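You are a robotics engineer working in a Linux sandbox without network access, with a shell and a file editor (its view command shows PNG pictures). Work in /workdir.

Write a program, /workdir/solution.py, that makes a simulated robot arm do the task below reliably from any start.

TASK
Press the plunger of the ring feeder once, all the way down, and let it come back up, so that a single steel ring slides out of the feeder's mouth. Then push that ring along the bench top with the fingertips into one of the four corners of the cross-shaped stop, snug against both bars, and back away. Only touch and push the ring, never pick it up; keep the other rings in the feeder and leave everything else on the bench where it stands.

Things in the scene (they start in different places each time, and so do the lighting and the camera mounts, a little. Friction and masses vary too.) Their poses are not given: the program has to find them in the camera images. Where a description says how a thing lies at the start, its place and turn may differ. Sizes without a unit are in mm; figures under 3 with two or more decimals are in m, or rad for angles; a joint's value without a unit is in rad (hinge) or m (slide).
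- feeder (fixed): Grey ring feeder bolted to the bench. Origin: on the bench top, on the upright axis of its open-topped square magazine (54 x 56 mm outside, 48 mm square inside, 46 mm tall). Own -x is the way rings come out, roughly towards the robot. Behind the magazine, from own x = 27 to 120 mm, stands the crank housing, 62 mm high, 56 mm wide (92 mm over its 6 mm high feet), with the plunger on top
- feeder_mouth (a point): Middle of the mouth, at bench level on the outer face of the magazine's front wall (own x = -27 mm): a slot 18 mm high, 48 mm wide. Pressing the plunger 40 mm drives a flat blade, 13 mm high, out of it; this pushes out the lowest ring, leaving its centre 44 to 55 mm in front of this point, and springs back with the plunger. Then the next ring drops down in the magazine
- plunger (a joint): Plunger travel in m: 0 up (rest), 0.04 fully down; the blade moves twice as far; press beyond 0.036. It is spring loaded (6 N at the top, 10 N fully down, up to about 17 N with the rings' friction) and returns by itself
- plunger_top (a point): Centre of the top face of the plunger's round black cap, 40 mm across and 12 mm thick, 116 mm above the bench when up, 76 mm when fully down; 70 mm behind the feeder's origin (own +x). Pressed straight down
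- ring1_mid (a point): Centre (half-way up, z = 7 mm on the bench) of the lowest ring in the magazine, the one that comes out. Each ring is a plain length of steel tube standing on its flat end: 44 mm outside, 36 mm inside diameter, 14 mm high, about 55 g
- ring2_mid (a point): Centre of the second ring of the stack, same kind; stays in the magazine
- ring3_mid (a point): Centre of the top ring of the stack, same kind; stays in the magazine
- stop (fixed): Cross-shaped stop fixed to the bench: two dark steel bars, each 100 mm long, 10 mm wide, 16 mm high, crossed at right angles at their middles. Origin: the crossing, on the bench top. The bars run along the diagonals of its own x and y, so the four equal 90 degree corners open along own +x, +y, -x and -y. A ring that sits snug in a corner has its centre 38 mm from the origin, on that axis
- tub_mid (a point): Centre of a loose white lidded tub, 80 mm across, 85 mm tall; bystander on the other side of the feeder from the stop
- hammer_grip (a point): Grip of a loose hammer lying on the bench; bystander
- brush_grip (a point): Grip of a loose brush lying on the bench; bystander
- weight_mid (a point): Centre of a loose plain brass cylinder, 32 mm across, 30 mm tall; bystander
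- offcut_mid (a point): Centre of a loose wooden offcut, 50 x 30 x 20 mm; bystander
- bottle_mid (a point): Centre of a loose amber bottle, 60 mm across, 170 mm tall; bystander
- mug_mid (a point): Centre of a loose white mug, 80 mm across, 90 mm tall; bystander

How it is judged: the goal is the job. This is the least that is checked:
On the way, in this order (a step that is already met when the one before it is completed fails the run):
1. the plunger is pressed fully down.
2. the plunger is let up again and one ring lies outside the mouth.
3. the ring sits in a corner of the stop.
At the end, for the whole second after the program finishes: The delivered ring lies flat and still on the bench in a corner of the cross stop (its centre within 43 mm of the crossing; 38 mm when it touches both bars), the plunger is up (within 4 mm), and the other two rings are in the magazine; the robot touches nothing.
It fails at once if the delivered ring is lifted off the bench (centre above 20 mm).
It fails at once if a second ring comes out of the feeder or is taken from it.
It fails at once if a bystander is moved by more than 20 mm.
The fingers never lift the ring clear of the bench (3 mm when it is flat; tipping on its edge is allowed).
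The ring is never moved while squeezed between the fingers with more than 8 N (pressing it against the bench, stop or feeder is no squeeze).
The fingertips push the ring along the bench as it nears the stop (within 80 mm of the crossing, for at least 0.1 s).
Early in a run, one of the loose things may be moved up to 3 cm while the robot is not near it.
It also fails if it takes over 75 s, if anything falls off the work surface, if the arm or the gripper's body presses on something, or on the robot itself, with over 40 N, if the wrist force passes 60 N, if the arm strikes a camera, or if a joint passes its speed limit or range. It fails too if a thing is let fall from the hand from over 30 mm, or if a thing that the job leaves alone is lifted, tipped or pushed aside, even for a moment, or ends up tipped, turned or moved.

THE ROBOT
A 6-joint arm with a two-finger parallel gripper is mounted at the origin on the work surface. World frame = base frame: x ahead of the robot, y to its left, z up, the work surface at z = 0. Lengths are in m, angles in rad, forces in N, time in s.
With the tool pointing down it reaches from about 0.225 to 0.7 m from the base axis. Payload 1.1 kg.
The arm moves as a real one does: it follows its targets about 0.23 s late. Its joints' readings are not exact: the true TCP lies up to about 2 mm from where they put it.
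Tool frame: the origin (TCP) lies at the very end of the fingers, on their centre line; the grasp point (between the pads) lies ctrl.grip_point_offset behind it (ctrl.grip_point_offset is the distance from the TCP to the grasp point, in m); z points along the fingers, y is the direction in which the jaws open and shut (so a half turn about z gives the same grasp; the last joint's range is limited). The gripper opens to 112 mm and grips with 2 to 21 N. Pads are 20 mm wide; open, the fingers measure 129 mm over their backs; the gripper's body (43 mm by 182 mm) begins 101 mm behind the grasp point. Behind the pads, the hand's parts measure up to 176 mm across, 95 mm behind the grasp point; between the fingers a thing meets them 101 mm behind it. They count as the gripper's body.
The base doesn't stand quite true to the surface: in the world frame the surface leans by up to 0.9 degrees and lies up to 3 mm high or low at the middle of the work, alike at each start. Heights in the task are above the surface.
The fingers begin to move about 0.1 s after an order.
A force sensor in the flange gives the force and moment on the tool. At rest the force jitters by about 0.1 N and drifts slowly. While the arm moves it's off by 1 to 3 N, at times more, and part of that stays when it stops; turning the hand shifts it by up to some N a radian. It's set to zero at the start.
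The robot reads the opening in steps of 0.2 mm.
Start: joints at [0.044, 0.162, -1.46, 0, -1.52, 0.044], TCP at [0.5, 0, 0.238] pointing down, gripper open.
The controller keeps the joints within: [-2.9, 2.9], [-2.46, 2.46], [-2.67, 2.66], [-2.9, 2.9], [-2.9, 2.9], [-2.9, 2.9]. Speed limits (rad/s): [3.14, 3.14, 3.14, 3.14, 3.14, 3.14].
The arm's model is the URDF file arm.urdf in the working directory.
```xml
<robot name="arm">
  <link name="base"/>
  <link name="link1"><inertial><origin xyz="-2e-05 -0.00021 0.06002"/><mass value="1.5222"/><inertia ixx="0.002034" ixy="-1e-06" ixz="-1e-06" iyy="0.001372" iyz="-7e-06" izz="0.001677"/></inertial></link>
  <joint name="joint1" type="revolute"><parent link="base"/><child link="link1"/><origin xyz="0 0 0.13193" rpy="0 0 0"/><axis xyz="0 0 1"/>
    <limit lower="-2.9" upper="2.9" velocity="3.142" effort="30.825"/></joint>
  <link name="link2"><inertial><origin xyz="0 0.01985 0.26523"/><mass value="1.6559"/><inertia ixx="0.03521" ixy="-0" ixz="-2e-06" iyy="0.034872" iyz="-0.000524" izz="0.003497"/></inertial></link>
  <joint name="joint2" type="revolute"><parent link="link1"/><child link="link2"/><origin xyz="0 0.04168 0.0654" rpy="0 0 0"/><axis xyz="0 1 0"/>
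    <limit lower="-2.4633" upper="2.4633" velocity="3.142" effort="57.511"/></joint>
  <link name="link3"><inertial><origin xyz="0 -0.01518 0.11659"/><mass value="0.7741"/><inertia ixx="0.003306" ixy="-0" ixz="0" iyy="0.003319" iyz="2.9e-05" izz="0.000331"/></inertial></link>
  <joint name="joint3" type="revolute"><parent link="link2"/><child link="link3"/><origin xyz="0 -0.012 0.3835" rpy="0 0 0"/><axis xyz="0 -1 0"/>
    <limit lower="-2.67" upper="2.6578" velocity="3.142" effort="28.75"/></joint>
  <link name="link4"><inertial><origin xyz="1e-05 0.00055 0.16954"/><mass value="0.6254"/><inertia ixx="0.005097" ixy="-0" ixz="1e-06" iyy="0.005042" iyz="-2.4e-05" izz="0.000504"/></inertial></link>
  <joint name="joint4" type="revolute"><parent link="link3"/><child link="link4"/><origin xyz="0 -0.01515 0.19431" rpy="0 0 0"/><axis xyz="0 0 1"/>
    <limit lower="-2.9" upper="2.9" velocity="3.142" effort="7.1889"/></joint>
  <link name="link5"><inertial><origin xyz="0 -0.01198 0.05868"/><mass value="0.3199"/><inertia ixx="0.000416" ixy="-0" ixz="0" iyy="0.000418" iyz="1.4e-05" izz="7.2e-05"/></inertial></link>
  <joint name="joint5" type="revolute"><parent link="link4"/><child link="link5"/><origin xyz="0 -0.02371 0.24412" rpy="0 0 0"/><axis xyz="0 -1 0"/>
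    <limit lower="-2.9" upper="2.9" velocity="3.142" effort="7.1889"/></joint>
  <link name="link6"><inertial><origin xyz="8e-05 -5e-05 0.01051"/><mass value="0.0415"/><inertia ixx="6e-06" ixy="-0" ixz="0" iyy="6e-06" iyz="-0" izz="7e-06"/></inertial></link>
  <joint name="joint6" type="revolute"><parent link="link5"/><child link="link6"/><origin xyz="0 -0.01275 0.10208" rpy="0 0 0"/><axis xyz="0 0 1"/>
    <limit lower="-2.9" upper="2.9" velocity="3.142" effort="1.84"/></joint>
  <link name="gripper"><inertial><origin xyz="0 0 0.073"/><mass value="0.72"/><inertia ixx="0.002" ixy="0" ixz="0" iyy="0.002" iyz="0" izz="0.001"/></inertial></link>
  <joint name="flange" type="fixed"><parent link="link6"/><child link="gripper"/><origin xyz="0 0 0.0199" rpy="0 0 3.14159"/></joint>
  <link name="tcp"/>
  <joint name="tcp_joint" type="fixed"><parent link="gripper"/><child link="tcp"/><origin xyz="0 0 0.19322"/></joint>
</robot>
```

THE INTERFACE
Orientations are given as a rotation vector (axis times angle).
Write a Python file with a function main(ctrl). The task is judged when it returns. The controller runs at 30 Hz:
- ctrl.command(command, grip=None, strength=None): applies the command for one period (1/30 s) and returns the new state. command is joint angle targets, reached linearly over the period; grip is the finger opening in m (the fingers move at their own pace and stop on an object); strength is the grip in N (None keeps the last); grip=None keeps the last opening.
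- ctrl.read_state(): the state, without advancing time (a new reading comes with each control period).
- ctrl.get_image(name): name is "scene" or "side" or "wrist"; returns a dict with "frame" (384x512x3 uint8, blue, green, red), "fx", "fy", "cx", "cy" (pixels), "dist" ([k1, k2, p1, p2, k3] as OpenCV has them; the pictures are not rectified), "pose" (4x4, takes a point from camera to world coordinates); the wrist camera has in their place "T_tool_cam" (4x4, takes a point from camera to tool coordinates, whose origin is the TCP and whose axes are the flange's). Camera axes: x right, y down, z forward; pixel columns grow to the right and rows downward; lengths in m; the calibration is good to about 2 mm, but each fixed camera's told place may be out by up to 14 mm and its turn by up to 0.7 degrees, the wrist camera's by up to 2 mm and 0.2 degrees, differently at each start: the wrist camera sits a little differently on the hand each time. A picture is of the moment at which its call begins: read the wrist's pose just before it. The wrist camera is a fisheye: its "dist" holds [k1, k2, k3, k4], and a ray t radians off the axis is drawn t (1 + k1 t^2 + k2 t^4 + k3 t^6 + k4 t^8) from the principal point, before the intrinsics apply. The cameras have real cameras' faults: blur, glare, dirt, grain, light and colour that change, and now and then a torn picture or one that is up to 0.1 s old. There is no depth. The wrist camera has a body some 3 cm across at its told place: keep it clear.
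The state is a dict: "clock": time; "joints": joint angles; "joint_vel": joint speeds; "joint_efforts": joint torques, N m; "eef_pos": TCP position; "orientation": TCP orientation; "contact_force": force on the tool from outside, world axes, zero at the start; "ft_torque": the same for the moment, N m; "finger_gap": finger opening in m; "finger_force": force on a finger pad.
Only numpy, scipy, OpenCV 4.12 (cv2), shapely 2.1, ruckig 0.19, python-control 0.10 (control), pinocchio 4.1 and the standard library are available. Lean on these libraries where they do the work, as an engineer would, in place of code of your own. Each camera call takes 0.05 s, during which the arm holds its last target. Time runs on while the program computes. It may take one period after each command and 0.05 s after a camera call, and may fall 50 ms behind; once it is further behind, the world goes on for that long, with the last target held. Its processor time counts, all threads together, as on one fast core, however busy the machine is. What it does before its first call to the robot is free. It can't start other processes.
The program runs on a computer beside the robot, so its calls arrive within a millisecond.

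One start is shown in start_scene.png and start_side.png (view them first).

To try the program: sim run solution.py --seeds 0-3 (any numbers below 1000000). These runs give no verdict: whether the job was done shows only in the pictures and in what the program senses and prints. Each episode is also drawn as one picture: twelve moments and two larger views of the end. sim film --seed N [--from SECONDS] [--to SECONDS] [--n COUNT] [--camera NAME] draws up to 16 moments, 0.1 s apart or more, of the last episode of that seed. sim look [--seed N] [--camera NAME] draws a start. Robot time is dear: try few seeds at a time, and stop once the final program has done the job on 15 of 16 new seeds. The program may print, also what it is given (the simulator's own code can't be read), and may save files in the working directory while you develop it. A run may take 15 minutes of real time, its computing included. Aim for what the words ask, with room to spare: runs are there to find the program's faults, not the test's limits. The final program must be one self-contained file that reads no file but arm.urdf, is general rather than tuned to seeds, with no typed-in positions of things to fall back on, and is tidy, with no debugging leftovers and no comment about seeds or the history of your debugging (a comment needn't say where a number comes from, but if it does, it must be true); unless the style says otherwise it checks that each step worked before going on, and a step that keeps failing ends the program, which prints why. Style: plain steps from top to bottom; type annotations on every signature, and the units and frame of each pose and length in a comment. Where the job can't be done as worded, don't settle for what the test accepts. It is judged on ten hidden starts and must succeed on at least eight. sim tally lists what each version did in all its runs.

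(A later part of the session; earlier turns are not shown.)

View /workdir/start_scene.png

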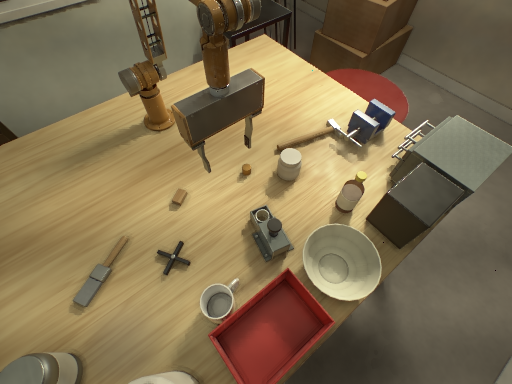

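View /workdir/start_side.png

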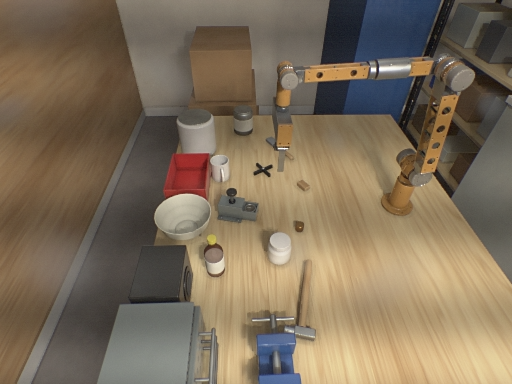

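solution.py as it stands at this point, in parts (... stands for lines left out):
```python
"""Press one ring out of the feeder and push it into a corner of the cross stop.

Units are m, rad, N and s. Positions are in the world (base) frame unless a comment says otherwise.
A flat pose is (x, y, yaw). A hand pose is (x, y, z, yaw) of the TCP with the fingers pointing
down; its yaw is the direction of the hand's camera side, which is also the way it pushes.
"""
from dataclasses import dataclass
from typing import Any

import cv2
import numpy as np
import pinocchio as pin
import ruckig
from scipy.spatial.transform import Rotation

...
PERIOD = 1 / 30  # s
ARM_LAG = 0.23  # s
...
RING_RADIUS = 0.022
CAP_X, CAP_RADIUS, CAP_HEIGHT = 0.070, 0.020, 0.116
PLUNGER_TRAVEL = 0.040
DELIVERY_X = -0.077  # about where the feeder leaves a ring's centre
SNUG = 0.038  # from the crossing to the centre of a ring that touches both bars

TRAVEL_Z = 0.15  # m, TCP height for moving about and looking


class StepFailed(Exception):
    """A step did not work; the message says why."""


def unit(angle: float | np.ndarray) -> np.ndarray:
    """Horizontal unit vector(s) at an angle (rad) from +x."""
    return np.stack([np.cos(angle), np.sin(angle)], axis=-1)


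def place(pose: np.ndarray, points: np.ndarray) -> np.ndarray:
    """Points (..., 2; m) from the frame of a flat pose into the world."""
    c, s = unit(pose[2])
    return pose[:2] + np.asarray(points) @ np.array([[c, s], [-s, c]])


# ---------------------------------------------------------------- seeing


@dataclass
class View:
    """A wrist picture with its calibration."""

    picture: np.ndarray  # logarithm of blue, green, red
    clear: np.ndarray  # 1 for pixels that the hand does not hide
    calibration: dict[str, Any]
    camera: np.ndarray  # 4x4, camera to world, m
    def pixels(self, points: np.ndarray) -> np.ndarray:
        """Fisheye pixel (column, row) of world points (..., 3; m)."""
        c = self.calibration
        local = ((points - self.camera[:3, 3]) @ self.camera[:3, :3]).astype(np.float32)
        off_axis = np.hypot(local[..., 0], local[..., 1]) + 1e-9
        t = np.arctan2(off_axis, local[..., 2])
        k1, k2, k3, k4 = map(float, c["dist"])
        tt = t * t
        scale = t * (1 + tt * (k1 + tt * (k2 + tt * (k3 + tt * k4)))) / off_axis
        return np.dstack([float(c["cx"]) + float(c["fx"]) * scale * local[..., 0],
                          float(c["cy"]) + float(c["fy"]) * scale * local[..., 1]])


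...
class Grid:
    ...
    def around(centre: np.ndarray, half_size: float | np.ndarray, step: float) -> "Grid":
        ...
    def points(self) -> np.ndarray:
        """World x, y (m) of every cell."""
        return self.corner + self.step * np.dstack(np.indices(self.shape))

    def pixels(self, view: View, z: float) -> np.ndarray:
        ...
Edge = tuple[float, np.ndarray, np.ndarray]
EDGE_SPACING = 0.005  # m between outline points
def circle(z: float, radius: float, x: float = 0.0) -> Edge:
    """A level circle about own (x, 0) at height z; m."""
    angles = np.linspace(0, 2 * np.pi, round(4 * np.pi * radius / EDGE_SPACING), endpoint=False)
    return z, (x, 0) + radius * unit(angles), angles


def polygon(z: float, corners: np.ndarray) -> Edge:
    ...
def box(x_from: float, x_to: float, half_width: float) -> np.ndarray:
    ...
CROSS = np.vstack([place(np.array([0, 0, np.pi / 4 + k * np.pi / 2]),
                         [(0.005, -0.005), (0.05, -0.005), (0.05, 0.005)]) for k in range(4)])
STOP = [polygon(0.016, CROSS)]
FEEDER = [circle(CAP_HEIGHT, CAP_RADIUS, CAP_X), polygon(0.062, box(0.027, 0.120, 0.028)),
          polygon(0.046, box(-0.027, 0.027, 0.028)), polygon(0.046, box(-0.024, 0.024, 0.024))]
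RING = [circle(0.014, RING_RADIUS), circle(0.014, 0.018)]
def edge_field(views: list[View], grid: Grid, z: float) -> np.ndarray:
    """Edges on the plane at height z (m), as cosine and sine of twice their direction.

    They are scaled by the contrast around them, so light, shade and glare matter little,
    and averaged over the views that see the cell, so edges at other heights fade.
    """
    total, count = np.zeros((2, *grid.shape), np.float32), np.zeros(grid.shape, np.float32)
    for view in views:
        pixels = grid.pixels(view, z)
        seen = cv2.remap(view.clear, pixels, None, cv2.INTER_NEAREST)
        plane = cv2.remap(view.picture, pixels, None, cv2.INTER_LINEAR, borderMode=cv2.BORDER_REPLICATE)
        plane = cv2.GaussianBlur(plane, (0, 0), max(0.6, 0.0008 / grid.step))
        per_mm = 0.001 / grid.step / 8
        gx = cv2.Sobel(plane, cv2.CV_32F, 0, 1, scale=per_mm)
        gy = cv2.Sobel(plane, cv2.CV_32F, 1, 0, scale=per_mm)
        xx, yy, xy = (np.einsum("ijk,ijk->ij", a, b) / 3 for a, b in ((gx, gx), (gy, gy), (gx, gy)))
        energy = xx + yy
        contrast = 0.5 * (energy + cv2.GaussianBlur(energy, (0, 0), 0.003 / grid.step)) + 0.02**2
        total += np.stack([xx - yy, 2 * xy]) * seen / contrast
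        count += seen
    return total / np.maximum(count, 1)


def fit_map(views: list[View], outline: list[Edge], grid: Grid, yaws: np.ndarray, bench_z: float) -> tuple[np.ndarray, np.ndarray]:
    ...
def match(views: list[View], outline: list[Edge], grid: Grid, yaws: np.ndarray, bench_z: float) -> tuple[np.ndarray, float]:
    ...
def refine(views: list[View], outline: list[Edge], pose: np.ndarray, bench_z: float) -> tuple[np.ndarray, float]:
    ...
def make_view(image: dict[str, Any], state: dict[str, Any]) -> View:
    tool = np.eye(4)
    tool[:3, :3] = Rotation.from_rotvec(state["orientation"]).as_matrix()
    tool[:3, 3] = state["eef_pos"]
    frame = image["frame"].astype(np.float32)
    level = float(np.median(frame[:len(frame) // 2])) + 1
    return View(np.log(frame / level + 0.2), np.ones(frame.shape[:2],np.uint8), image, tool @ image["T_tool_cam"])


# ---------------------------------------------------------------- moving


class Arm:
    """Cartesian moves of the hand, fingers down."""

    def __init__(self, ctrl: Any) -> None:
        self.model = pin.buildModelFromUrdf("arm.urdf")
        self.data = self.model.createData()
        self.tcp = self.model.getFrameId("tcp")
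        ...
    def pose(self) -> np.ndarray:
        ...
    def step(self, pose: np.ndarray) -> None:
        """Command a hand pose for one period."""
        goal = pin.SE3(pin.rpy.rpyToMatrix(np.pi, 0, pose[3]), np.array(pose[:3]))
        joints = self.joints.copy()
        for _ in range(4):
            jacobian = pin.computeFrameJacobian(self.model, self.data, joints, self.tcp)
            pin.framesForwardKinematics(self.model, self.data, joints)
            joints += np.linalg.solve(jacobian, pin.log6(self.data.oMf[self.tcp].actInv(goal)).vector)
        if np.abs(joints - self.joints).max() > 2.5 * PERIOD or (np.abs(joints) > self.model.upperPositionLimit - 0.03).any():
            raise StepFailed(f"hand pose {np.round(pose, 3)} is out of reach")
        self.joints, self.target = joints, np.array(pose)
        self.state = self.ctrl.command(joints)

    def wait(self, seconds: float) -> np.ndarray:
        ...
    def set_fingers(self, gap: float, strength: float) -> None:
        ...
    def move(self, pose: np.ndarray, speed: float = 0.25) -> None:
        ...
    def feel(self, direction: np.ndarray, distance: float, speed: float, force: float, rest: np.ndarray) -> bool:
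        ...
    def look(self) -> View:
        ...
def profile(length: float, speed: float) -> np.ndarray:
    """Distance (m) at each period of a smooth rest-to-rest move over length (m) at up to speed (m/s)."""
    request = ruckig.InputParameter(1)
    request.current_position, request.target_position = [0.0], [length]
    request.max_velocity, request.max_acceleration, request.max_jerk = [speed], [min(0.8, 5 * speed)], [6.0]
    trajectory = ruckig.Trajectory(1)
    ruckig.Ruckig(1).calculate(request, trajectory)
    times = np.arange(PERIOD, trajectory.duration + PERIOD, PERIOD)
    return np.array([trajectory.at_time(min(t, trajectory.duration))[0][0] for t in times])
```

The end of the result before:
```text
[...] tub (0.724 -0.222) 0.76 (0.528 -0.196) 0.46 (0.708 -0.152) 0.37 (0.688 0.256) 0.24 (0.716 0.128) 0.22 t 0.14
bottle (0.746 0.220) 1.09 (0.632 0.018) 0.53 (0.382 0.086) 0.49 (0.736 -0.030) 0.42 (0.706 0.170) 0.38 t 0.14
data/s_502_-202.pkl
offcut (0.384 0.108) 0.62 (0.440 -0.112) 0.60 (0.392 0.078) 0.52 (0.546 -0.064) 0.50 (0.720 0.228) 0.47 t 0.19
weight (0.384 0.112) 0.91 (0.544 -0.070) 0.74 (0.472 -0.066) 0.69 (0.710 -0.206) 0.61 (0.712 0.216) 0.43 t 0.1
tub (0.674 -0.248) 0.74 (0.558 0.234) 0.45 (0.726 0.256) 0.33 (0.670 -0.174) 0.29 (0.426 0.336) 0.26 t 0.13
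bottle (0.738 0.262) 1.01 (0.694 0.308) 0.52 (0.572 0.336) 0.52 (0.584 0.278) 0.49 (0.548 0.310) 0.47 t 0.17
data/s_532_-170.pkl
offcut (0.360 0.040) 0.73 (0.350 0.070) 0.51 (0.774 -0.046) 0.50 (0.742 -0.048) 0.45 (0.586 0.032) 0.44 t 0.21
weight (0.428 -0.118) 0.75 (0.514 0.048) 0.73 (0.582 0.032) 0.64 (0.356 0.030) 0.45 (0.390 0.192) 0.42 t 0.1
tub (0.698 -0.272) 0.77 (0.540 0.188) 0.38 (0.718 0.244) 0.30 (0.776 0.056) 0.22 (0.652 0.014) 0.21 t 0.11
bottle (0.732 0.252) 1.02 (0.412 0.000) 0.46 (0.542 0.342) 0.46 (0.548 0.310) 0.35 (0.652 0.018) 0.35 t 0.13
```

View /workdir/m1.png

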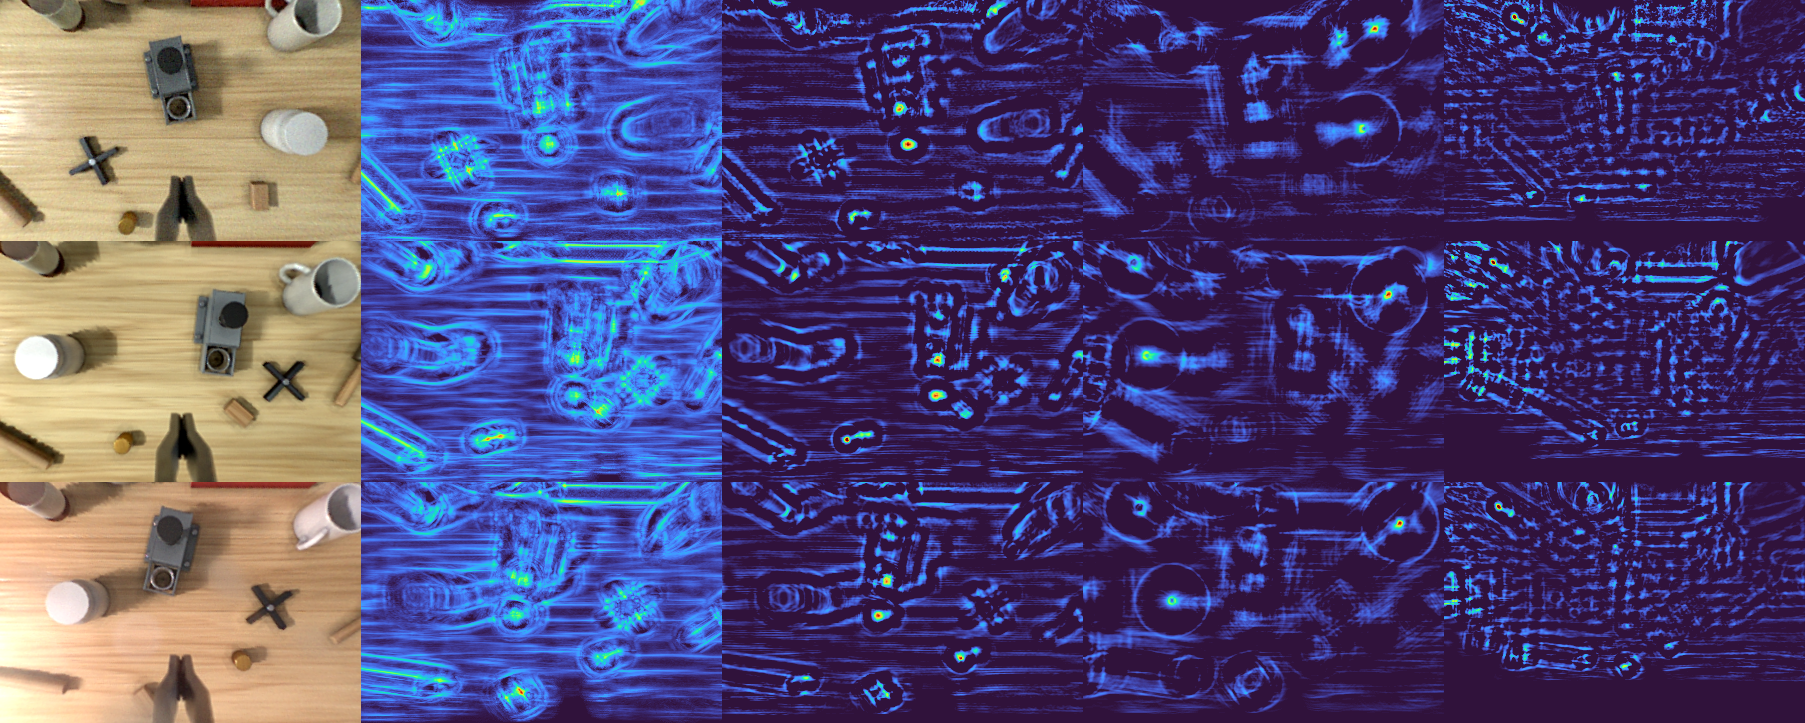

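```bash
cd /workdir; cat > solution.py <<'E'
"""Press one ring out of the feeder and push it into a corner of the cross stop.

Things are found in wrist pictures by fitting their known outlines. The ring is pushed from behind,
in the notch between the two slightly parted fingertips, along a curve that keeps clear of the rest.

Units are m, rad, N and s. Positions are in the world (base) frame unless a comment says otherwise.
A flat pose is (x, y, yaw). A hand pose is (x, y, z, yaw) of the TCP with the fingers pointing
down; its yaw is the direction of the hand's camera side, which is also the way it pushes.
"""
from dataclasses import dataclass
from typing import Any

import cv2
import numpy as np
import pinocchio as pin
import ruckig
import shapely
from scipy.optimize import differential_evolution
from scipy.spatial.transform import Rotation

cv2.setNumThreads(1)

PERIOD = 1 / 30  # s
ARM_LAG = 0.23  # s
DOWN = np.array([0.0, 0.0, -1.0])

# The things: m, in their own frames, heights above the bench.
RING_RADIUS = 0.022
CAP_X, CAP_RADIUS, CAP_HEIGHT = 0.070, 0.020, 0.116
FULL_PRESS = 0.038  # least plunger travel that counts as all the way down
DELIVERY_X = -0.077  # about where the feeder leaves a ring's centre
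SNUG = 0.038  # from the crossing to the centre of a ring that touches both bars
GATE = 0.058  # from the crossing to the ring's centre where the last, straight push begins

# The hand: m.
CAMERA_AHEAD = 0.066  # from the TCP to the wrist camera, along the hand's yaw
PUSH_GAP = 0.024  # finger opening for pushing
SEAT = 0.010 + np.sqrt(RING_RADIUS**2 - (PUSH_GAP / 2) ** 2)  # from the TCP to the centre of a ring in the notch
RUN_UP = 0.009  # the fingers come down this far short of the ring
PUSH_HEIGHT = 0.005  # TCP above the bench while pushing
TRAVEL_Z = 0.15  # world height of the TCP for moving about and looking

GOOD_FIT = 0.45  # least outline score for the feeder, the stop and the ring


class StepFailed(Exception):
    """A step did not work; the message says why."""


def unit(angle: float | np.ndarray) -> np.ndarray:
    """Horizontal unit vector(s) at an angle (rad) from +x."""
    return np.stack([np.cos(angle), np.sin(angle)], axis=-1)


def place(pose: np.ndarray, points: np.ndarray | list | tuple) -> np.ndarray:
    """Points (..., 2; m) from the frame of a flat pose into the world."""
    c, s = unit(pose[2])
    return pose[:2] + np.asarray(points) @ np.array([[c, s], [-s, c]])


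def box(x_from: float, x_to: float, half_width: float) -> np.ndarray:
    """Corners (own frame, m) of a rectangle that is symmetric about own x."""
    return np.array([(x_from, -half_width), (x_to, -half_width), (x_to, half_width), (x_from, half_width)])


# ---------------------------------------------------------------- shapes

# An edge is (height in m, points (n, 2) in m, normals (n,) in rad) in a thing's own frame.
Edge = tuple[float, np.ndarray, np.ndarray]


def circle(z: float, radius: float, x: float = 0.0) -> Edge:
    """A level circle about own (x, 0) at height z; m."""
    angles = np.linspace(0, 2 * np.pi, 48, endpoint=False)
    return z, (x, 0) + radius * unit(angles), angles


def polygon(z: float, corners: np.ndarray) -> Edge:
    """A level closed polygon at height z through corners (n, 2), with a point every 5 mm; own frame, m."""
    points, normals = [], []
    for a, b in zip(corners, np.roll(corners, -1, axis=0)):
        count = round(np.linalg.norm(b - a) / 0.005)
        points += [a + (b - a) * (i + 0.5) / count for i in range(count)]
        normals += [np.arctan2(a[0] - b[0], b[1] - a[1])] * count
    return z, np.array(points), np.array(normals)


@dataclass
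class Shape:
    """A kind of thing, in its own frame."""

    name: str
    edges: list[Edge]  # what shows from above
    footprint: np.ndarray  # corners of the area it covers, m
    yaws: np.ndarray  # turns to search, rad

    def area(self, pose: np.ndarray) -> shapely.Polygon:
        """The world area (m) it covers at a flat pose."""
        return shapely.Polygon(place(pose, self.footprint))


def round_shape(name: str, edges: list[Edge], radius: float) -> Shape:
    """An upright round thing that covers a radius (m)."""
    return Shape(name, edges, circle(0, radius)[1], np.zeros(1))


CROSS = np.vstack([place(np.array([0, 0, np.pi / 4 + k * np.pi / 2]), [(0.005, -0.005), (0.05, -0.005), (0.05, 0.005)])
                   for k in range(4)])
STOP = Shape("stop", [polygon(0.016, CROSS)], CROSS, np.radians(np.arange(-45, 45, 5)))
FEEDER = Shape("feeder",
               [circle(CAP_HEIGHT, CAP_RADIUS, CAP_X), polygon(0.062, box(0.027, 0.120, 0.028)),
                polygon(0.046, box(-0.027, 0.027, 0.028)), polygon(0.046, box(-0.024, 0.024, 0.024))],
               np.array([(-0.027, -0.028), (0.027, -0.028), *box(0.027, 0.120, 0.046), (0.027, 0.028), (-0.027, 0.028)]),
               np.radians(np.arange(-45, 46, 5)))
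RING = round_shape("ring", [circle(0.014, RING_RADIUS), circle(0.014, 0.018)], RING_RADIUS)
TUB = round_shape("tub or mug", [circle(0.085, 0.039)], 0.042)
BOTTLE = round_shape("bottle", [circle(0.170, 0.014)], 0.032)
WEIGHT = round_shape("weight", [circle(0.030, 0.016)], 0.016)
OFFCUT = Shape("offcut", [polygon(0.020, box(-0.025, 0.025, 0.015))], box(-0.025, 0.025, 0.015),
               np.radians(np.arange(0, 180, 6)))


# ---------------------------------------------------------------- seeing


class View:
    """A wrist picture with its calibration."""

    def __init__(self, image: dict[str, Any], state: dict[str, Any]) -> None:
        tool = np.eye(4)  # tool to world, m
        tool[:3, :3] = Rotation.from_rotvec(state["orientation"]).as_matrix()
        tool[:3, 3] = state["eef_pos"]
        mount = image["T_tool_cam"]  # camera to tool, m
        self.camera = tool @ mount  # camera to world, m
        self.focal = np.array([image["fx"], image["fy"]], np.float32)  # pixels
        self.centre = np.array([image["cx"], image["cy"]], np.float32)  # pixels
        self.distortion = np.array([*image["dist"][::-1], 1], np.float32)  # polynomial in the squared angle

        # Mark what the hand hides: its body's lower edge and the fingers (tool frame, m).
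        half = state["finger_gap"] / 2 + 0.018
        body = [(0.026, y, -0.088) for y in np.linspace(-0.13, 0.13, 15)] + [(0, 0.13, -0.17), (0, -0.13, -0.17)]
        fingers = [(0.014, -half, -0.11), (0.014, -half, 0.002), (0.014, half, 0.002), (0.014, half, -0.11)]
        self.clear = np.ones(image["frame"].shape[:2], np.uint8)
        for part in (body, fingers):
            corners = self.pixels(np.array(part) @ tool[:3, :3].T + tool[:3, 3])
            cv2.fillPoly(self.clear, [corners.astype(np.int32)], 0)

        frame = image["frame"].astype(np.float32)
        self.picture = np.log(frame / np.float32(cv2.mean(frame, self.clear)[1] + 1) + 0.2)

    def pixels(self, points: np.ndarray) -> np.ndarray:
        """Fisheye pixel (column, row) of world points (..., 3; m)."""
        local = ((points - self.camera[:3, 3]) @ self.camera[:3, :3]).astype(np.float32)
        off_axis = np.hypot(local[..., 0], local[..., 1]) + 1e-9
        angle = np.arctan2(off_axis, local[..., 2])
        scale = angle * np.polyval(self.distortion, angle * angle) / off_axis
        return self.centre + self.focal * scale[..., None] * local[..., :2]


@dataclass
class Grid:
    """Square cells over the bench: the first index runs along world x, the second along world y."""

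    corner: np.ndarray  # centre of cell (0, 0), m
    shape: tuple[int, int]
    step: float  # m

    @staticmethod
    def over(points: np.ndarray | list, margin: float, step: float) -> "Grid":
        """The grid of a step (m) that covers world points (n, 2; m) with a margin (m)."""
        low, high = np.min(points, axis=0) - margin, np.max(points, axis=0) + margin
        rows, columns = np.round((high - low) / step).astype(int) + 1
        return Grid(low, (rows, columns), step)

    def points(self) -> np.ndarray:
        """World x, y (m) of every cell."""
        return self.corner + self.step * np.dstack(np.indices(self.shape))

    def inside(self, area: shapely.Geometry) -> np.ndarray:
        """Which cells lie in a world area (m)."""
        mask = np.zeros(self.shape, np.uint8)
        for part in shapely.get_parts(area):
            cells = (np.array(part.exterior.coords) - self.corner) / self.step
            cv2.fillPoly(mask, [np.round(cells[:, ::-1]).astype(np.int32)], 1)
        return mask > 0


def edge_field(views: list[View], grid: Grid, z: float) -> np.ndarray:
    """Edges on the plane at world height z (m), as cosine and sine of twice their normal's direction.

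    They are scaled by the contrast around them, so light, shade and glare matter little,
    and averaged over the views that see the cell, so edges at other heights fade.
    """
    points = np.dstack([grid.points(), np.full(grid.shape, z)])
    total, count = np.zeros((2, *grid.shape), np.float32), np.zeros(grid.shape, np.float32)
    for view in views:
        pixels = view.pixels(points)
        seen = cv2.remap(view.clear, pixels, None, cv2.INTER_NEAREST)
        plane = cv2.remap(view.picture, pixels, None, cv2.INTER_LINEAR, borderMode=cv2.BORDER_REPLICATE)
        plane = cv2.GaussianBlur(plane, (0, 0), max(0.6, 0.0008 / grid.step))
        per_mm = 0.001 / grid.step / 8
        gx = cv2.Sobel(plane, cv2.CV_32F, 0, 1, scale=per_mm)
        gy = cv2.Sobel(plane, cv2.CV_32F, 1, 0, scale=per_mm)
        xx, yy, xy = (np.einsum("ijk,ijk->ij", a, b) / 3 for a, b in ((gx, gx), (gy, gy), (gx, gy)))
        energy = xx + yy
        contrast = 0.5 * (energy + cv2.GaussianBlur(energy, (0, 0), 0.003 / grid.step)) + 0.02**2
        total += np.stack([xx - yy, 2 * xy]) * seen / contrast
        count += seen
    return total / np.maximum(count, 1)


def fit_map(views: list[View], shape: Shape, grid: Grid, yaws: np.ndarray, bench_z: float) -> tuple[np.ndarray, np.ndarray]:
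    """For each cell, how well the shape fits there (up to about 1) and with which of the yaws (rad).

    bench_z is the bench's world height (m), here and below.
    """
    pad = int(max(np.linalg.norm(points, axis=1).max() for _, points, _ in shape.edges) / grid.step) + 3
    rows, columns = grid.shape
    padded = Grid(grid.corner - pad * grid.step, (rows + 2 * pad, columns + 2 * pad), grid.step)
    fields = {z: edge_field(views, padded, bench_z + z) for z in {edge[0] for edge in shape.edges}}
    scores = np.zeros((len(yaws), rows, columns), np.float32)
    for score, yaw in zip(scores, yaws):
        for z, points, normals in shape.edges:
            cells = pad + np.round(place(np.array([0, 0, yaw]), points) / grid.step).astype(int)
            for (i, j), (c, s) in zip(cells, unit(2 * (normals + yaw)).tolist()):
                field = fields[z][:, i:i + rows, j:j + columns]
                score += c * field[0] + s * field[1]
    return scores.max(axis=0) / sum(len(points) for _, points, _ in shape.edges), yaws[scores.argmax(axis=0)]


def best_fit(grid: Grid, score: np.ndarray, yaw: np.ndarray) -> tuple[np.ndarray, float]:
    """The flat pose at the top of a fit map, and its score."""
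    cell = np.unravel_index(score.argmax(), score.shape)
    return np.array([*(grid.corner + grid.step * np.array(cell)), yaw[cell]]), float(score[cell])


def refine(views: list[View], shape: Shape, pose: np.ndarray, bench_z: float) -> np.ndarray:
    """The shape's exact flat pose, given a rough one."""
    grid = Grid.over([pose[:2]], 0.012, 0.0005)
    yaws = pose[2] + np.radians(np.arange(-6, 7) if len(shape.yaws) > 1 else [0])
    pose, score = best_fit(grid, *fit_map(views, shape, grid, yaws, bench_z))
    print("  fit", shape.name, np.round(pose, 4), round(score, 2))  # DEV
    if score < GOOD_FIT:
        raise StepFailed(f"the {shape.name} is not seen near {np.round(pose[:2], 3)} (fit {score:.2f})")
    return pose


def find(views: list[View], shape: Shape, grid: Grid, bench_z: float, taken: shapely.Geometry | None = None) -> np.ndarray:
    """The shape's flat pose anywhere on the grid, outside a world area (m) that other things take."""
    score, yaw = fit_map(views, shape, grid, shape.yaws, bench_z)
    if taken is not None:
        score[grid.inside(taken)] = 0
    return refine(views, shape, best_fit(grid, score, yaw)[0], bench_z)


def find_bystanders(views: list[View], grid: Grid, bench_z: float,
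                    taken: shapely.Geometry) -> list[tuple[Shape, shapely.Polygon]]:
    """Everything on the grid, outside the taken area, that looks like a bystander, with its area (world, m).

    The thresholds are low on purpose: the ends of tool handles then pass for offcuts and are avoided too.
    """
    found = []
    for shape, least, most in ((BOTTLE, 0.7, 1), (TUB, 0.35, 2), (WEIGHT, 0.55, 1), (OFFCUT, 0.42, 4)):
        score, yaw = fit_map(views, shape, grid, shape.yaws, bench_z)
        half_width = shape.footprint[:, 1].max()
        for _ in range(most):
            score[grid.inside(taken.buffer(half_width))] = 0
            pose, fit = best_fit(grid, score, yaw)
            print("  by", shape.name, np.round(pose, 3), round(fit, 2), fit >= least)  # DEV
            if fit < least:
                break
            found.append((shape, shape.area(pose)))
            taken = taken.union(shape.area(pose))
    return found


# ---------------------------------------------------------------- planning

# Discs (ahead, left, radius; m) that cover the moving parts, in the frame of the pushed ring.
RING_DISC = np.array([(0, 0, RING_RADIUS)])
FINGER_DISCS = np.array([(x - SEAT, y, 0.008) for x in (-0.005, 0.005) for y in (-0.016, 0.016)])
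BODY_DISCS = np.array([(-SEAT, y, 0.03) for y in np.linspace(-0.07, 0.07, 5)] + [(CAMERA_AHEAD - SEAT, 0, 0.025)])
MAX_YAW = np.radians(140)  # keeps the last joint within its range


class Clearance:
    """Distance to a set of world areas (m), negative inside them."""

    def __init__(self, grid: Grid, areas: list[shapely.Polygon]) -> None:
        inside = grid.inside(shapely.GeometryCollection(areas))
        out, within = (cv2.distanceTransform(mask.astype(np.uint8), cv2.DIST_L2, 5) for mask in (~inside, inside))
        self.grid = grid
        self.distance = np.minimum((out - within) * grid.step, 1.0)

    def along(self, poses: np.ndarray, discs: np.ndarray) -> np.ndarray:
        """The least clearance (m) of the discs at each flat pose (..., 3)."""
        x, y, yaw = (poses[..., k, None] for k in range(3))
        c, s = np.cos(yaw), np.sin(yaw)
        i = (x + c * discs[:, 0] - s * discs[:, 1] - self.grid.corner[0]) / self.grid.step + 0.5
        j = (y + s * discs[:, 0] + c * discs[:, 1] - self.grid.corner[1]) / self.grid.step + 0.5
        rows, columns = self.grid.shape
        return (self.distance[i.astype(int).clip(0, rows - 1), j.astype(int).clip(0, columns - 1)] - discs[:, 2]).min(axis=-1)


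def curves(ring: np.ndarray, gate: np.ndarray, knobs: np.ndarray, count: int) -> np.ndarray:
    """Routes (n, count + 1, 3) of flat ring poses from the run-up behind ring (x, y; m) to the flat pose gate.

    Each is a Bezier curve set by a column of knobs: first yaw (rad), lengths of the first and
    last tangent (m), and x, y shift of the middle control point (m).
    """
    first_yaw, first_length, last_length, *shift = knobs
    leave = ring + first_length[:, None] * unit(first_yaw)
    arrive = gate[:2] - last_length[:, None] * unit(gate[2])
    controls = np.stack(np.broadcast_arrays(ring, leave, (leave + arrive) / 2 + np.transpose(shift), arrive, gate[:2]), axis=1)
    t = np.linspace(0, 1, count)[:, None]
    points = ((1, 4, 6, 4, 1) * t ** np.arange(5) * (1 - t) ** np.arange(4, -1, -1)) @ controls
    tangents = ((1, 3, 3, 1) * t ** np.arange(4) * (1 - t) ** np.arange(3, -1, -1)) @ np.diff(controls, axis=1)
    route = np.dstack([points, np.unwrap(np.arctan2(tangents[..., 1], tangents[..., 0]))])
    run_up = np.column_stack([ring - RUN_UP * unit(first_yaw), first_yaw])
    return np.concatenate([run_up[:, None], route], axis=1)


def plan_route(ring: np.ndarray, feeder: np.ndarray, stop: np.ndarray,
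               bystanders: list[tuple[Shape, shapely.Polygon]]) -> np.ndarray:
    """A short, smooth, clear route (n, 3) of flat ring poses from ring (x, y; m) to the gate of the best corner."""
    grid = Grid.over([ring, stop[:2]], 0.25, 0.001)
    fixed = Clearance(grid, [FEEDER.area(feeder), STOP.area(stop)])
    loose = Clearance(grid, [area for _, area in bystanders])
    cap = shapely.Point(place(feeder, (CAP_X, 0))).buffer(CAP_RADIUS)
    tall = Clearance(grid, [cap] + [area for shape, area in bystanders if shape is BOTTLE])
    low_discs = np.vstack([RING_DISC, FINGER_DISCS])

    def clearances(routes: np.ndarray) -> tuple[np.ndarray, np.ndarray]:
        """Room (m) along the routes to what may be brushed, and to what must not be touched."""
        return fixed.along(routes, low_discs), np.minimum(loose.along(routes, low_discs), tall.along(routes, BODY_DISCS))

    def cost(knobs: np.ndarray, gate: np.ndarray) -> np.ndarray:
        """Length (m) of each route, plus penalties for turning and for lack of room."""
        routes = curves(ring, gate, knobs, 40)
        steps = np.diff(routes, axis=1)
        to_fixed, to_loose = clearances(routes)
        crowding = np.exp(-to_fixed / 0.004) + 2 * np.exp(-to_loose / 0.008)
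        return (np.hypot(steps[..., 0], steps[..., 1]).sum(axis=1) + 0.5 * (steps[..., 2] ** 2).sum(axis=1)
                + crowding.mean(axis=1) + 0.2 * crowding.max(axis=1)
                + 10 * np.maximum(np.abs(routes[..., 2]).max(axis=1) - MAX_YAW, 0))

    bounds = [(-MAX_YAW, MAX_YAW), (0.01, 0.15), (0.01, 0.15), (-0.2, 0.2), (-0.2, 0.2)]
    options = []
    for yaw in stop[2] + np.pi / 2 * np.arange(-2, 3):
        if abs(yaw) < MAX_YAW:
            gate = np.array([*(stop[:2] - GATE * unit(yaw)), yaw])
            result = differential_evolution(cost, bounds, args=(gate,), strategy="rand1bin", popsize=12, maxiter=80, tol=0.002,
                                            vectorized=True, updating="deferred", polish=False, seed=0)
            options.append((result.fun, curves(ring, gate, result.x[:, None], 200)[0]))
    route = min(options, key=lambda option: option[0])[1]
    to_fixed, to_loose = (room.min() for room in clearances(route))
    print("  plan", [round(o[0], 2) for o in options], np.round([to_fixed, to_loose], 4), np.degrees(route[[0, -1], 2]).round())  # DEV
    if min(to_fixed, to_loose) < 0:
        raise StepFailed("there is no clear way from the ring to a corner of the stop")
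    return route


# ---------------------------------------------------------------- moving


def profile(length: float, speed: float) -> np.ndarray:
    """Distance (m) at each period of a smooth rest-to-rest move over length (m) at up to speed (m/s)."""
    request = ruckig.InputParameter(1)
    request.current_position, request.target_position = [0.0], [length]
    request.max_velocity, request.max_acceleration, request.max_jerk = [speed], [min(0.9, 4 * speed)], [6.0]
    trajectory = ruckig.Trajectory(1)
    ruckig.Ruckig(1).calculate(request, trajectory)
    times = np.arange(PERIOD, trajectory.duration + PERIOD, PERIOD)
    return np.array([trajectory.at_time(min(t, trajectory.duration))[0][0] for t in times])


class Arm:
    """Cartesian moves of the hand, fingers down."""

    def __init__(self, ctrl: Any) -> None:
        self.model = pin.buildModelFromUrdf("arm.urdf")
        self.data = self.model.createData()
        self.tcp = self.model.getFrameId("tcp")
        self.ctrl = ctrl
        self.state = ctrl.read_state()
        self.joints = np.array(self.state["joints"])  # last target, rad
        x_axis = Rotation.from_rotvec(self.state["orientation"]).as_matrix()[:, 0]
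        self.target = np.array([*self.state["eef_pos"], np.arctan2(x_axis[1], x_axis[0])])  # last target, hand pose

    def step(self, pose: np.ndarray) -> None:
        """Command a hand pose for one period."""
        goal = pin.SE3(pin.rpy.rpyToMatrix(np.pi, 0, pose[3]), np.array(pose[:3]))
        joints = self.joints.copy()
        for _ in range(4):
            jacobian = pin.computeFrameJacobian(self.model, self.data, joints, self.tcp)
            pin.framesForwardKinematics(self.model, self.data, joints)
            joints += np.linalg.solve(jacobian, pin.log6(self.data.oMf[self.tcp].actInv(goal)).vector)
        too_fast = np.abs(joints - self.joints).max() > 2.8 * PERIOD
        if too_fast or (np.abs(joints) > self.model.upperPositionLimit - 0.03).any():
            raise StepFailed(f"hand pose {np.round(pose, 3)} is out of reach")
        self.joints, self.target = joints, np.array(pose)
        self.state = self.ctrl.command(joints)

    def wait(self, seconds: float) -> np.ndarray:
        """Hold still; returns the force on the tool at the end (world, N)."""
        forces = []
        for _ in range(round(seconds / PERIOD)):
            self.step(self.target)
            forces.append(self.state["contact_force"])
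        return np.mean(forces[-4:], axis=0)

    def set_fingers(self, gap: float, strength: float) -> None:
        """Order a finger opening (m) and grip limit (N); the fingers go on moving during later moves."""
        self.state = self.ctrl.command(self.joints, grip=gap, strength=strength)

    def follow(self, poses: np.ndarray, speed: float, turn_rate: float, force_limit: float) -> None:
        """Go on through hand poses at up to speed (m/s) and turn_rate (rad/s), giving up past force_limit (N)."""
        poses = np.vstack([self.target, poses])
        lengths = np.linalg.norm(np.diff(poses, axis=0) * (1, 1, 1, speed / turn_rate), axis=1)
        marks = np.cumsum([0, *(lengths + 1e-9)])
        for distance in profile(marks[-1], speed):
            self.step(np.array([np.interp(distance, marks, column) for column in poses.T]))
            if np.linalg.norm(self.state["contact_force"]) > force_limit:
                raise StepFailed(f"the hand ran into something near {np.round(self.state['eef_pos'], 3)}")

    def move(self, xy: np.ndarray, z: float, yaw: float, speed: float = 0.3) -> None:
        """Go straight to the hand pose (xy, z, yaw) at up to speed (m/s)."""
        self.follow(np.array([*xy, z, yaw]), speed, 1.6, 35.0)

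    def rise_to(self, z: float, speed: float = 0.3) -> None:
        """Go straight up or down to world height z (m) at up to speed (m/s)."""
        self.move(self.target[:2], z, self.target[3], speed)

    def creep(self, direction: np.ndarray, distance: float, speed: float, force: float, rest: np.ndarray) -> bool:
        """Advance along a world unit vector for up to distance (m) at speed (m/s); True if resistance stopped it.

        The resistance must pass force (N), counted from the reading rest (world, N).
        """
        start, along = self.target, np.append(direction, 0)
        for t in np.arange(PERIOD, distance / speed + ARM_LAG, PERIOD):
            self.step(start + along * min(t * speed, distance))
            if (rest - self.state["contact_force"]) @ direction > force:
                self.step(self.target - along * speed * ARM_LAG)
                return True
        return False

    def touch(self, what: str, expected_z: float, tolerance: float) -> float:
        """Lower the fingertips lightly onto a surface within tolerance (m) of expected_z; returns its world height (m)."""
        self.rise_to(expected_z + tolerance + 0.006)
        touched = self.creep(DOWN, 2 * tolerance + 0.010, 0.015, 2.5, self.wait(0.4))
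        z = float(self.state["eef_pos"][2])
        print("  touch", what, np.round(self.state["eef_pos"], 4), round(self.state["clock"], 1))  # DEV
        if not touched or abs(z - expected_z) > tolerance:
            raise StepFailed(f"the {what} is not felt at its height of {expected_z:.3f} m (fingertips at {z:.3f} m)")
        return z

    def look(self) -> View:
        """Let the arm settle and take a wrist picture: the median of three, which drops a torn one."""
        self.wait(0.4)
        state = self.ctrl.read_state()
        images = [self.ctrl.get_image("wrist") for _ in range(3)]
        a, b, c = (image["frame"] for image in images)
        median = np.maximum(np.minimum(a, b), np.minimum(np.maximum(a, b), c))
        LOOKS.append(({**images[0], "frame": median}, state))  # DEV
        return View({**images[0], "frame": median}, state)

    def look_at(self, xy: np.ndarray, z: float = TRAVEL_Z) -> View:
        """Take a picture with the camera above xy (m) and the TCP at world height z (m)."""
        self.move(xy - (CAMERA_AHEAD, 0), z, 0.0)
        return self.look()


# ---------------------------------------------------------------- the steps


def find_feeder_and_stop(arm: Arm) -> tuple[np.ndarray, np.ndarray]:
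    """Flat poses of the feeder and the stop, searched for all over the reach in front of the robot."""
    reach = Grid.over([(0.30, -0.38), (0.70, 0.38)], 0.0, 0.002)
    arm.set_fingers(0.0, 15.0)
    arm.wait(0.6)
    views = [arm.look()]
    feeder = find(views, FEEDER, reach, 0.0)
    views.append(arm.look_at(place(feeder, (0.03, 0)), 0.18))
    feeder = refine(views[1:], FEEDER, feeder, 0.0)
    stop = find(views, STOP, reach, 0.0, FEEDER.area(feeder).buffer(0.035))
    return feeder, stop


def press_plunger(arm: Arm, feeder: np.ndarray) -> float:
    """Press the plunger to its end stop and let it up; returns the bench's world height (m) at the feeder."""
    arm.move(place(feeder, (CAP_X, 0)), TRAVEL_Z, feeder[2])
    rest = arm.wait(0.3)
    top = arm.touch("plunger", CAP_HEIGHT, 0.009)
    arm.creep(DOWN, 0.034, 0.03, 24.0, rest)
    bottomed = arm.creep(DOWN, 0.030, 0.012, 22.0, rest)
    arm.wait(0.2)
    travel = top - arm.state["eef_pos"][2]
    print("  press", bottomed, travel, arm.state["contact_force"] - rest)  # DEV
    arm.rise_to(top + 0.004, 0.05)
    if not bottomed or travel < FULL_PRESS:
        raise StepFailed(f"the plunger did not reach its end stop (travel {1000 * travel:.1f} mm)")
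    arm.touch("released plunger", top, 0.002)
    arm.rise_to(TRAVEL_Z)
    return top - CAP_HEIGHT


def survey(arm: Arm, ring_grid: Grid, feeder: np.ndarray, stop: np.ndarray,
           bench_z: float) -> tuple[np.ndarray, np.ndarray, list[tuple[Shape, shapely.Polygon]]]:
    """Look over the way; returns the ring's x, y (m) on ring_grid, the stop's flat pose and the bystanders."""
    outlet = place(feeder, (DELIVERY_X, 0))
    apart = np.array([0.045, 0.0])  # m
    views = [arm.look_at(xy) for xy in (outlet + apart, outlet - apart, stop[:2] - apart, stop[:2] + apart)]
    stop = refine(views[2:], STOP, stop, bench_z)
    fixed = FEEDER.area(feeder).union(STOP.area(stop))
    ring = find(views, RING, ring_grid, bench_z, fixed.buffer(RING_RADIUS / 2))
    taken = FEEDER.area(feeder).union(STOP.area(stop).convex_hull).union(RING.area(ring))
    bystanders = find_bystanders(views, Grid.over([ring[:2], stop[:2]], 0.16, 0.002), bench_z, taken)
    return ring[:2], stop, bystanders


def push_along(arm: Arm, route: np.ndarray, bench_z: float) -> float:
    """Push the ring along a route of flat poses; returns the bench's world height (m) at its end."""
    tips, yaws = route[:, :2] - SEAT * unit(route[:, 2]), route[:, 2]

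    # The bench leans, so feel its height at both ends.
    arm.set_fingers(PUSH_GAP, 6.0)
    arm.move(tips[-1], TRAVEL_Z, yaws[-1])
    last_z = arm.touch("bench", bench_z, 0.010)
    arm.rise_to(TRAVEL_Z)
    arm.move(tips[0], TRAVEL_Z, yaws[0])
    arm.rise_to(0.05)
    first_z = arm.touch("bench", bench_z, 0.008)
    arm.rise_to(first_z + PUSH_HEIGHT)
    arm.wait(0.3)
    if abs(arm.state["finger_gap"] - PUSH_GAP) > 0.002:
        raise StepFailed("the fingers did not part to form the notch")

    span = tips[-1] - tips[0]
    share = np.clip((tips - tips[0]) @ span / (span @ span), 0, 1)
    heights = first_z + share * (last_z - first_z) + PUSH_HEIGHT
    arm.follow(np.column_stack([tips, heights, yaws]), 0.06, 0.7, 12.0)
    return last_z


def ring_and_stop(arm: Arm, ring: np.ndarray, stop: np.ndarray, bench_z: float) -> tuple[np.ndarray, np.ndarray]:
    """The ring's x, y (m) and the stop's flat pose, measured in one picture from rough values."""
    views = [arm.look()]
    return refine(views, RING, np.append(ring, 0), bench_z)[:2], refine(views, STOP, stop, bench_z)


def seat_in_corner(arm: Arm, stop: np.ndarray, bench_z: float) -> None:
    """Push the ring from the gate into the corner until both force and sight say that it is snug."""
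    ahead = unit(arm.target[3])
    corner = max(unit(stop[2] + np.pi / 2 * np.arange(4)), key=lambda axis: -axis @ ahead)
    corner_yaw = np.arctan2(corner[1], corner[0]) - stop[2]  # in the stop's frame, rad
    ring, stop = ring_and_stop(arm, arm.target[:2] + SEAT * ahead, stop, bench_z)
    print("  seat offset", (ring - arm.state["eef_pos"][:2]) @ ahead, (ring - arm.state["eef_pos"][:2]) @ unit(arm.target[3] + np.pi / 2), arm.state["clock"])  # DEV
    for _ in range(3):
        # The ring sits in the notch, so the hand must move just as the ring has to.
        way = stop[:2] + SNUG * unit(stop[2] + corner_yaw) - ring
        arm.move(arm.target[:2] + way - 0.005 * ahead, arm.target[2], arm.target[3], 0.03)
        felt = arm.creep(np.append(ahead, 0), 0.016, 0.008, 4.0, arm.wait(0.3))
        arm.move(arm.target[:2] - 0.003 * ahead, arm.target[2], arm.target[3], 0.03)
        ring, stop = ring_and_stop(arm, ring + way, stop, bench_z)
        miss = np.linalg.norm(stop[:2] + SNUG * unit(stop[2] + corner_yaw) - ring)
        print("  snug", felt, miss, np.linalg.norm(ring - stop[:2]), arm.state["finger_gap"], arm.state["clock"])  # DEV
        if felt and miss < 0.002:
            return
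    raise StepFailed(f"the ring stays {1000 * miss:.1f} mm from the corner")


def back_away(arm: Arm) -> None:
    """Draw the fingertips back from the ring and raise the hand."""
    arm.move(arm.target[:2] - 0.006 * unit(arm.target[3]), arm.target[2], arm.target[3], 0.04)
    arm.rise_to(TRAVEL_Z)


def do_job(arm: Arm) -> None:
    """All the steps in order; the push gets a second try, the press does not."""
    feeder, stop = find_feeder_and_stop(arm)
    bench_z = press_plunger(arm, feeder)

    ring_grid = Grid.over([place(feeder, (DELIVERY_X, 0))], 0.03, 0.001)
    for tries_left in (1, 0):
        try:
            ring, stop, bystanders = survey(arm, ring_grid, feeder, stop, bench_z)
            route = plan_route(ring, feeder, stop, bystanders)
            PLANS.append((route, feeder, stop, [np.array(a.exterior.coords) for _, a in bystanders]))  # DEV
            ring_grid = Grid.over(route[:, :2], 0.05, 0.002)
            stop_z = push_along(arm, route, bench_z)
            seat_in_corner(arm, stop, stop_z)
            break
        except StepFailed as failure:
            if not tries_left:
                raise
            print(f"Trying the push again: {failure}")
            back_away(arm)

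    ring = arm.target[:2] + SEAT * unit(arm.target[3])
    back_away(arm)
    ring, stop = ring_and_stop(arm, ring, stop, stop_z)
    distance = np.linalg.norm(ring - stop[:2])
    if distance > SNUG + 0.003:
        raise StepFailed(f"the ring has come to lie {1000 * distance:.1f} mm from the crossing")
    print(f"Done: the ring lies in a corner, {1000 * distance:.1f} mm from the crossing.")


def main(ctrl: Any) -> None:
    """Do the job, or say why not."""
    try:
        do_job(Arm(ctrl))
    except StepFailed as failure:
        print(f"Stopped: {failure}")
    import pickle; pickle.dump((LOOKS, PLANS), open("data/r_%d.pkl" % (int(LOOKS[0][0]["frame"].sum()) % 100000), "wb")); print("dump", int(LOOKS[0][0]["frame"].sum()) % 100000)  # DEV
LOOKS, PLANS = [], []  # DEV
E
cat > t4.py <<'E'
import solution as S, numpy as np, cv2, pickle, glob, time, shapely
from scipy.spatial.transform import Rotation as R
def conv(v):
    im=dict(v['calibration']); T=v['camera']@np.linalg.inv(im['T_tool_cam'])
    return S.View(im,dict(orientation=R.from_matrix(T[:3,:3]).as_rotvec(),eef_pos=T[:3,3],finger_gap=0))
def draw(view,route,feeder,stop,areas,z=0):
    g=S.Grid.over([(.3,-.36),(.76,.36)],0,.001)
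    im=np.clip((np.exp(cv2.remap(view.picture,view.pixels(np.dstack([g.points(),np.full(g.shape,z+.014)])),None,1))-.2)*130,0,255).astype(np.uint8)
    px=lambda p:np.round(((np.array(p)-g.corner)/g.step)[:,::-1]).astype(np.int32)
    for a in list(areas)+[S.place(feeder,S.FEEDER.footprint),S.place(stop,S.CROSS)]: cv2.polylines(im,[px(a)],True,(0,0,255))
    if route is not None:
      cv2.polylines(im,[px(route[:,:2])],False,(0,255,0))
      for p in route[[0,40,80,120,160,200]]:
        cv2.polylines(im,[px(S.place(p,S.RING.footprint))],True,(255,255,0))
        for s in(-1,1): cv2.polylines(im,[px(S.place(p,S.box(-.01,.01,.00425)+(-S.SEAT,s*.01625)))],True,(255,0,0))
    return np.ascontiguousarray(im[::-1,::-1])
if __name__=='__main__':
  ims=[]
  for fn in sorted(glob.glob('data/s_*')):
    D=pickle.load(open(fn,'rb')); vs=[conv(v) for v in D['vs']]; print(fn)
    f,st,r=D['f'],D['st'],D['r']
    for rad in (.037,.038,.039,.04,.041,.042):
        g=S.Grid.over([(.45,-np.sign(st[1])*.1),(.6,-np.sign(st[1])*.3)],0,.002)
        print(rad,S.best_fit(g,*S.fit_map(vs,S.round_shape('',[S.circle(.085,rad)],.04),g,np.zeros(1),-.003)))
    t=time.process_time()
    taken=S.FEEDER.area(f).union(S.STOP.area(st).convex_hull).union(S.RING.area(r))
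    by=S.find_bystanders(vs,S.Grid.over([r[:2],st[:2]],.16,.002),-.003,taken); t1=time.process_time()
    try: route=S.plan_route(r[:2],f,st,by)
    except S.StepFailed as e: print(e); route=None
    print(t1-t,time.process_time()-t1)
    ims.append(draw(vs[2],route,f,st,[np.array(a.exterior.coords) for _,a in by]))
  v=vs[0]; a=np.clip((np.exp(v.picture)-.2)*130,0,255); a[v.clear==0]+=(60,0,60); b=np.zeros_like(ims[0]); b[:384,:512]=a.clip(0,255); ims.append(b)
  cv2.imwrite('m1.png',np.vstack([np.hstack(ims[:2]),np.hstack(ims[2:])]))
E
OMP_NUM_THREADS=1 python t4.py
```

View /workdir/m1.png

```text
data/s_462_168.pkl
0.037 (array([ 0.524, -0.198,  0.   ]), 0.6709671020507812)
0.038 (array([ 0.526, -0.198,  0.   ]), 0.548855721950531)
0.039 (array([ 0.526, -0.196,  0.   ]), 0.4902174770832062)
0.04 (array([ 0.528, -0.196,  0.   ]), 0.4848618507385254)
0.041 (array([ 0.528, -0.194,  0.   ]), 0.45236924290657043)
0.042 (array([ 0.53 , -0.194,  0.   ]), 0.4316493272781372)
  by bottle [0.382 0.085 0.   ] 0.53 False
  by tub or mug [ 0.52  -0.139  0.   ] 0.2 False
  by weight [0.342 0.099 0.   ] 0.51 False
  by offcut [ 0.392 -0.153  0.   ] 0.62 True
  by offcut [0.35  0.085 1.676] 0.46 True
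  by offcut [ 0.572 -0.053  0.105] 0.45 True
  by offcut [0.38  0.305 0.733] 0.43 True
  plan [np.float64(1.09), np.float64(0.77), np.float64(0.23)] [0.0132 0.0238] [99. 70.]
0.4765335820000003 1.6268181239999997
data/s_502_-202.pkl
0.037 (array([0.552, 0.234, 0.   ]), 0.7299279570579529)
0.038 (array([0.556, 0.234, 0.   ]), 0.5936040282249451)
0.039 (array([0.556, 0.234, 0.   ]), 0.5163388848304749)
0.04 (array([0.558, 0.234, 0.   ]), 0.45534804463386536)
0.041 (array([0.546, 0.236, 0.   ]), 0.40085867047309875)
0.042 (array([0.546, 0.24 , 0.   ]), 0.37578538060188293)
  by bottle [ 0.635 -0.17   0.   ] 0.41 False
  by tub or mug [ 0.661 -0.21   0.   ] 0.18 False
  by weight [0.393 0.082 0.   ] 0.41 False
  by offcut [0.391 0.082 1.78 ] 0.65 True
  by offcut [ 0.439 -0.112  0.838] 0.61 True
  by offcut [ 0.553 -0.362  1.047] 0.38 False
  plan [np.float64(2.11), np.float64(3.69), np.float64(4.47)] [-0.003   0.0018] [136. -90.]
there is no clear way from the ring to a corner of the stop
0.39662649500000047 1.633448573
data/s_532_-170.pkl
0.037 (array([0.542, 0.184, 0.   ]), 0.6274118423461914)
0.038 (array([0.54 , 0.184, 0.   ]), 0.5120333433151245)
0.039 (array([0.54 , 0.186, 0.   ]), 0.4479759931564331)
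0.04 (array([0.54 , 0.188, 0.   ]), 0.40226927399635315)
0.041 (array([0.544, 0.19 , 0.   ]), 0.3799537420272827)
0.042 (array([0.54 , 0.176, 0.   ]), 0.32314327359199524)
  by bottle [0.413 0.    0.   ] 0.51 False
  by tub or mug [0.539 0.186 0.   ] 0.45 True
  by tub or mug [ 0.691 -0.27   0.   ] 0.41 True
  by weight [ 0.427 -0.116  0.   ] 0.75 True
  by offcut [0.361 0.04  0.524] 0.72 True
  by offcut [0.385 0.204 1.676] 0.43 True
  by offcut [0.353 0.072 0.628] 0.36 False
  plan [np.float64(0.26), np.float64(1.32), np.float64(1.05)] [0.0132 0.0271] [-100. -100.]
0.4505112320000002 1.677070122
```

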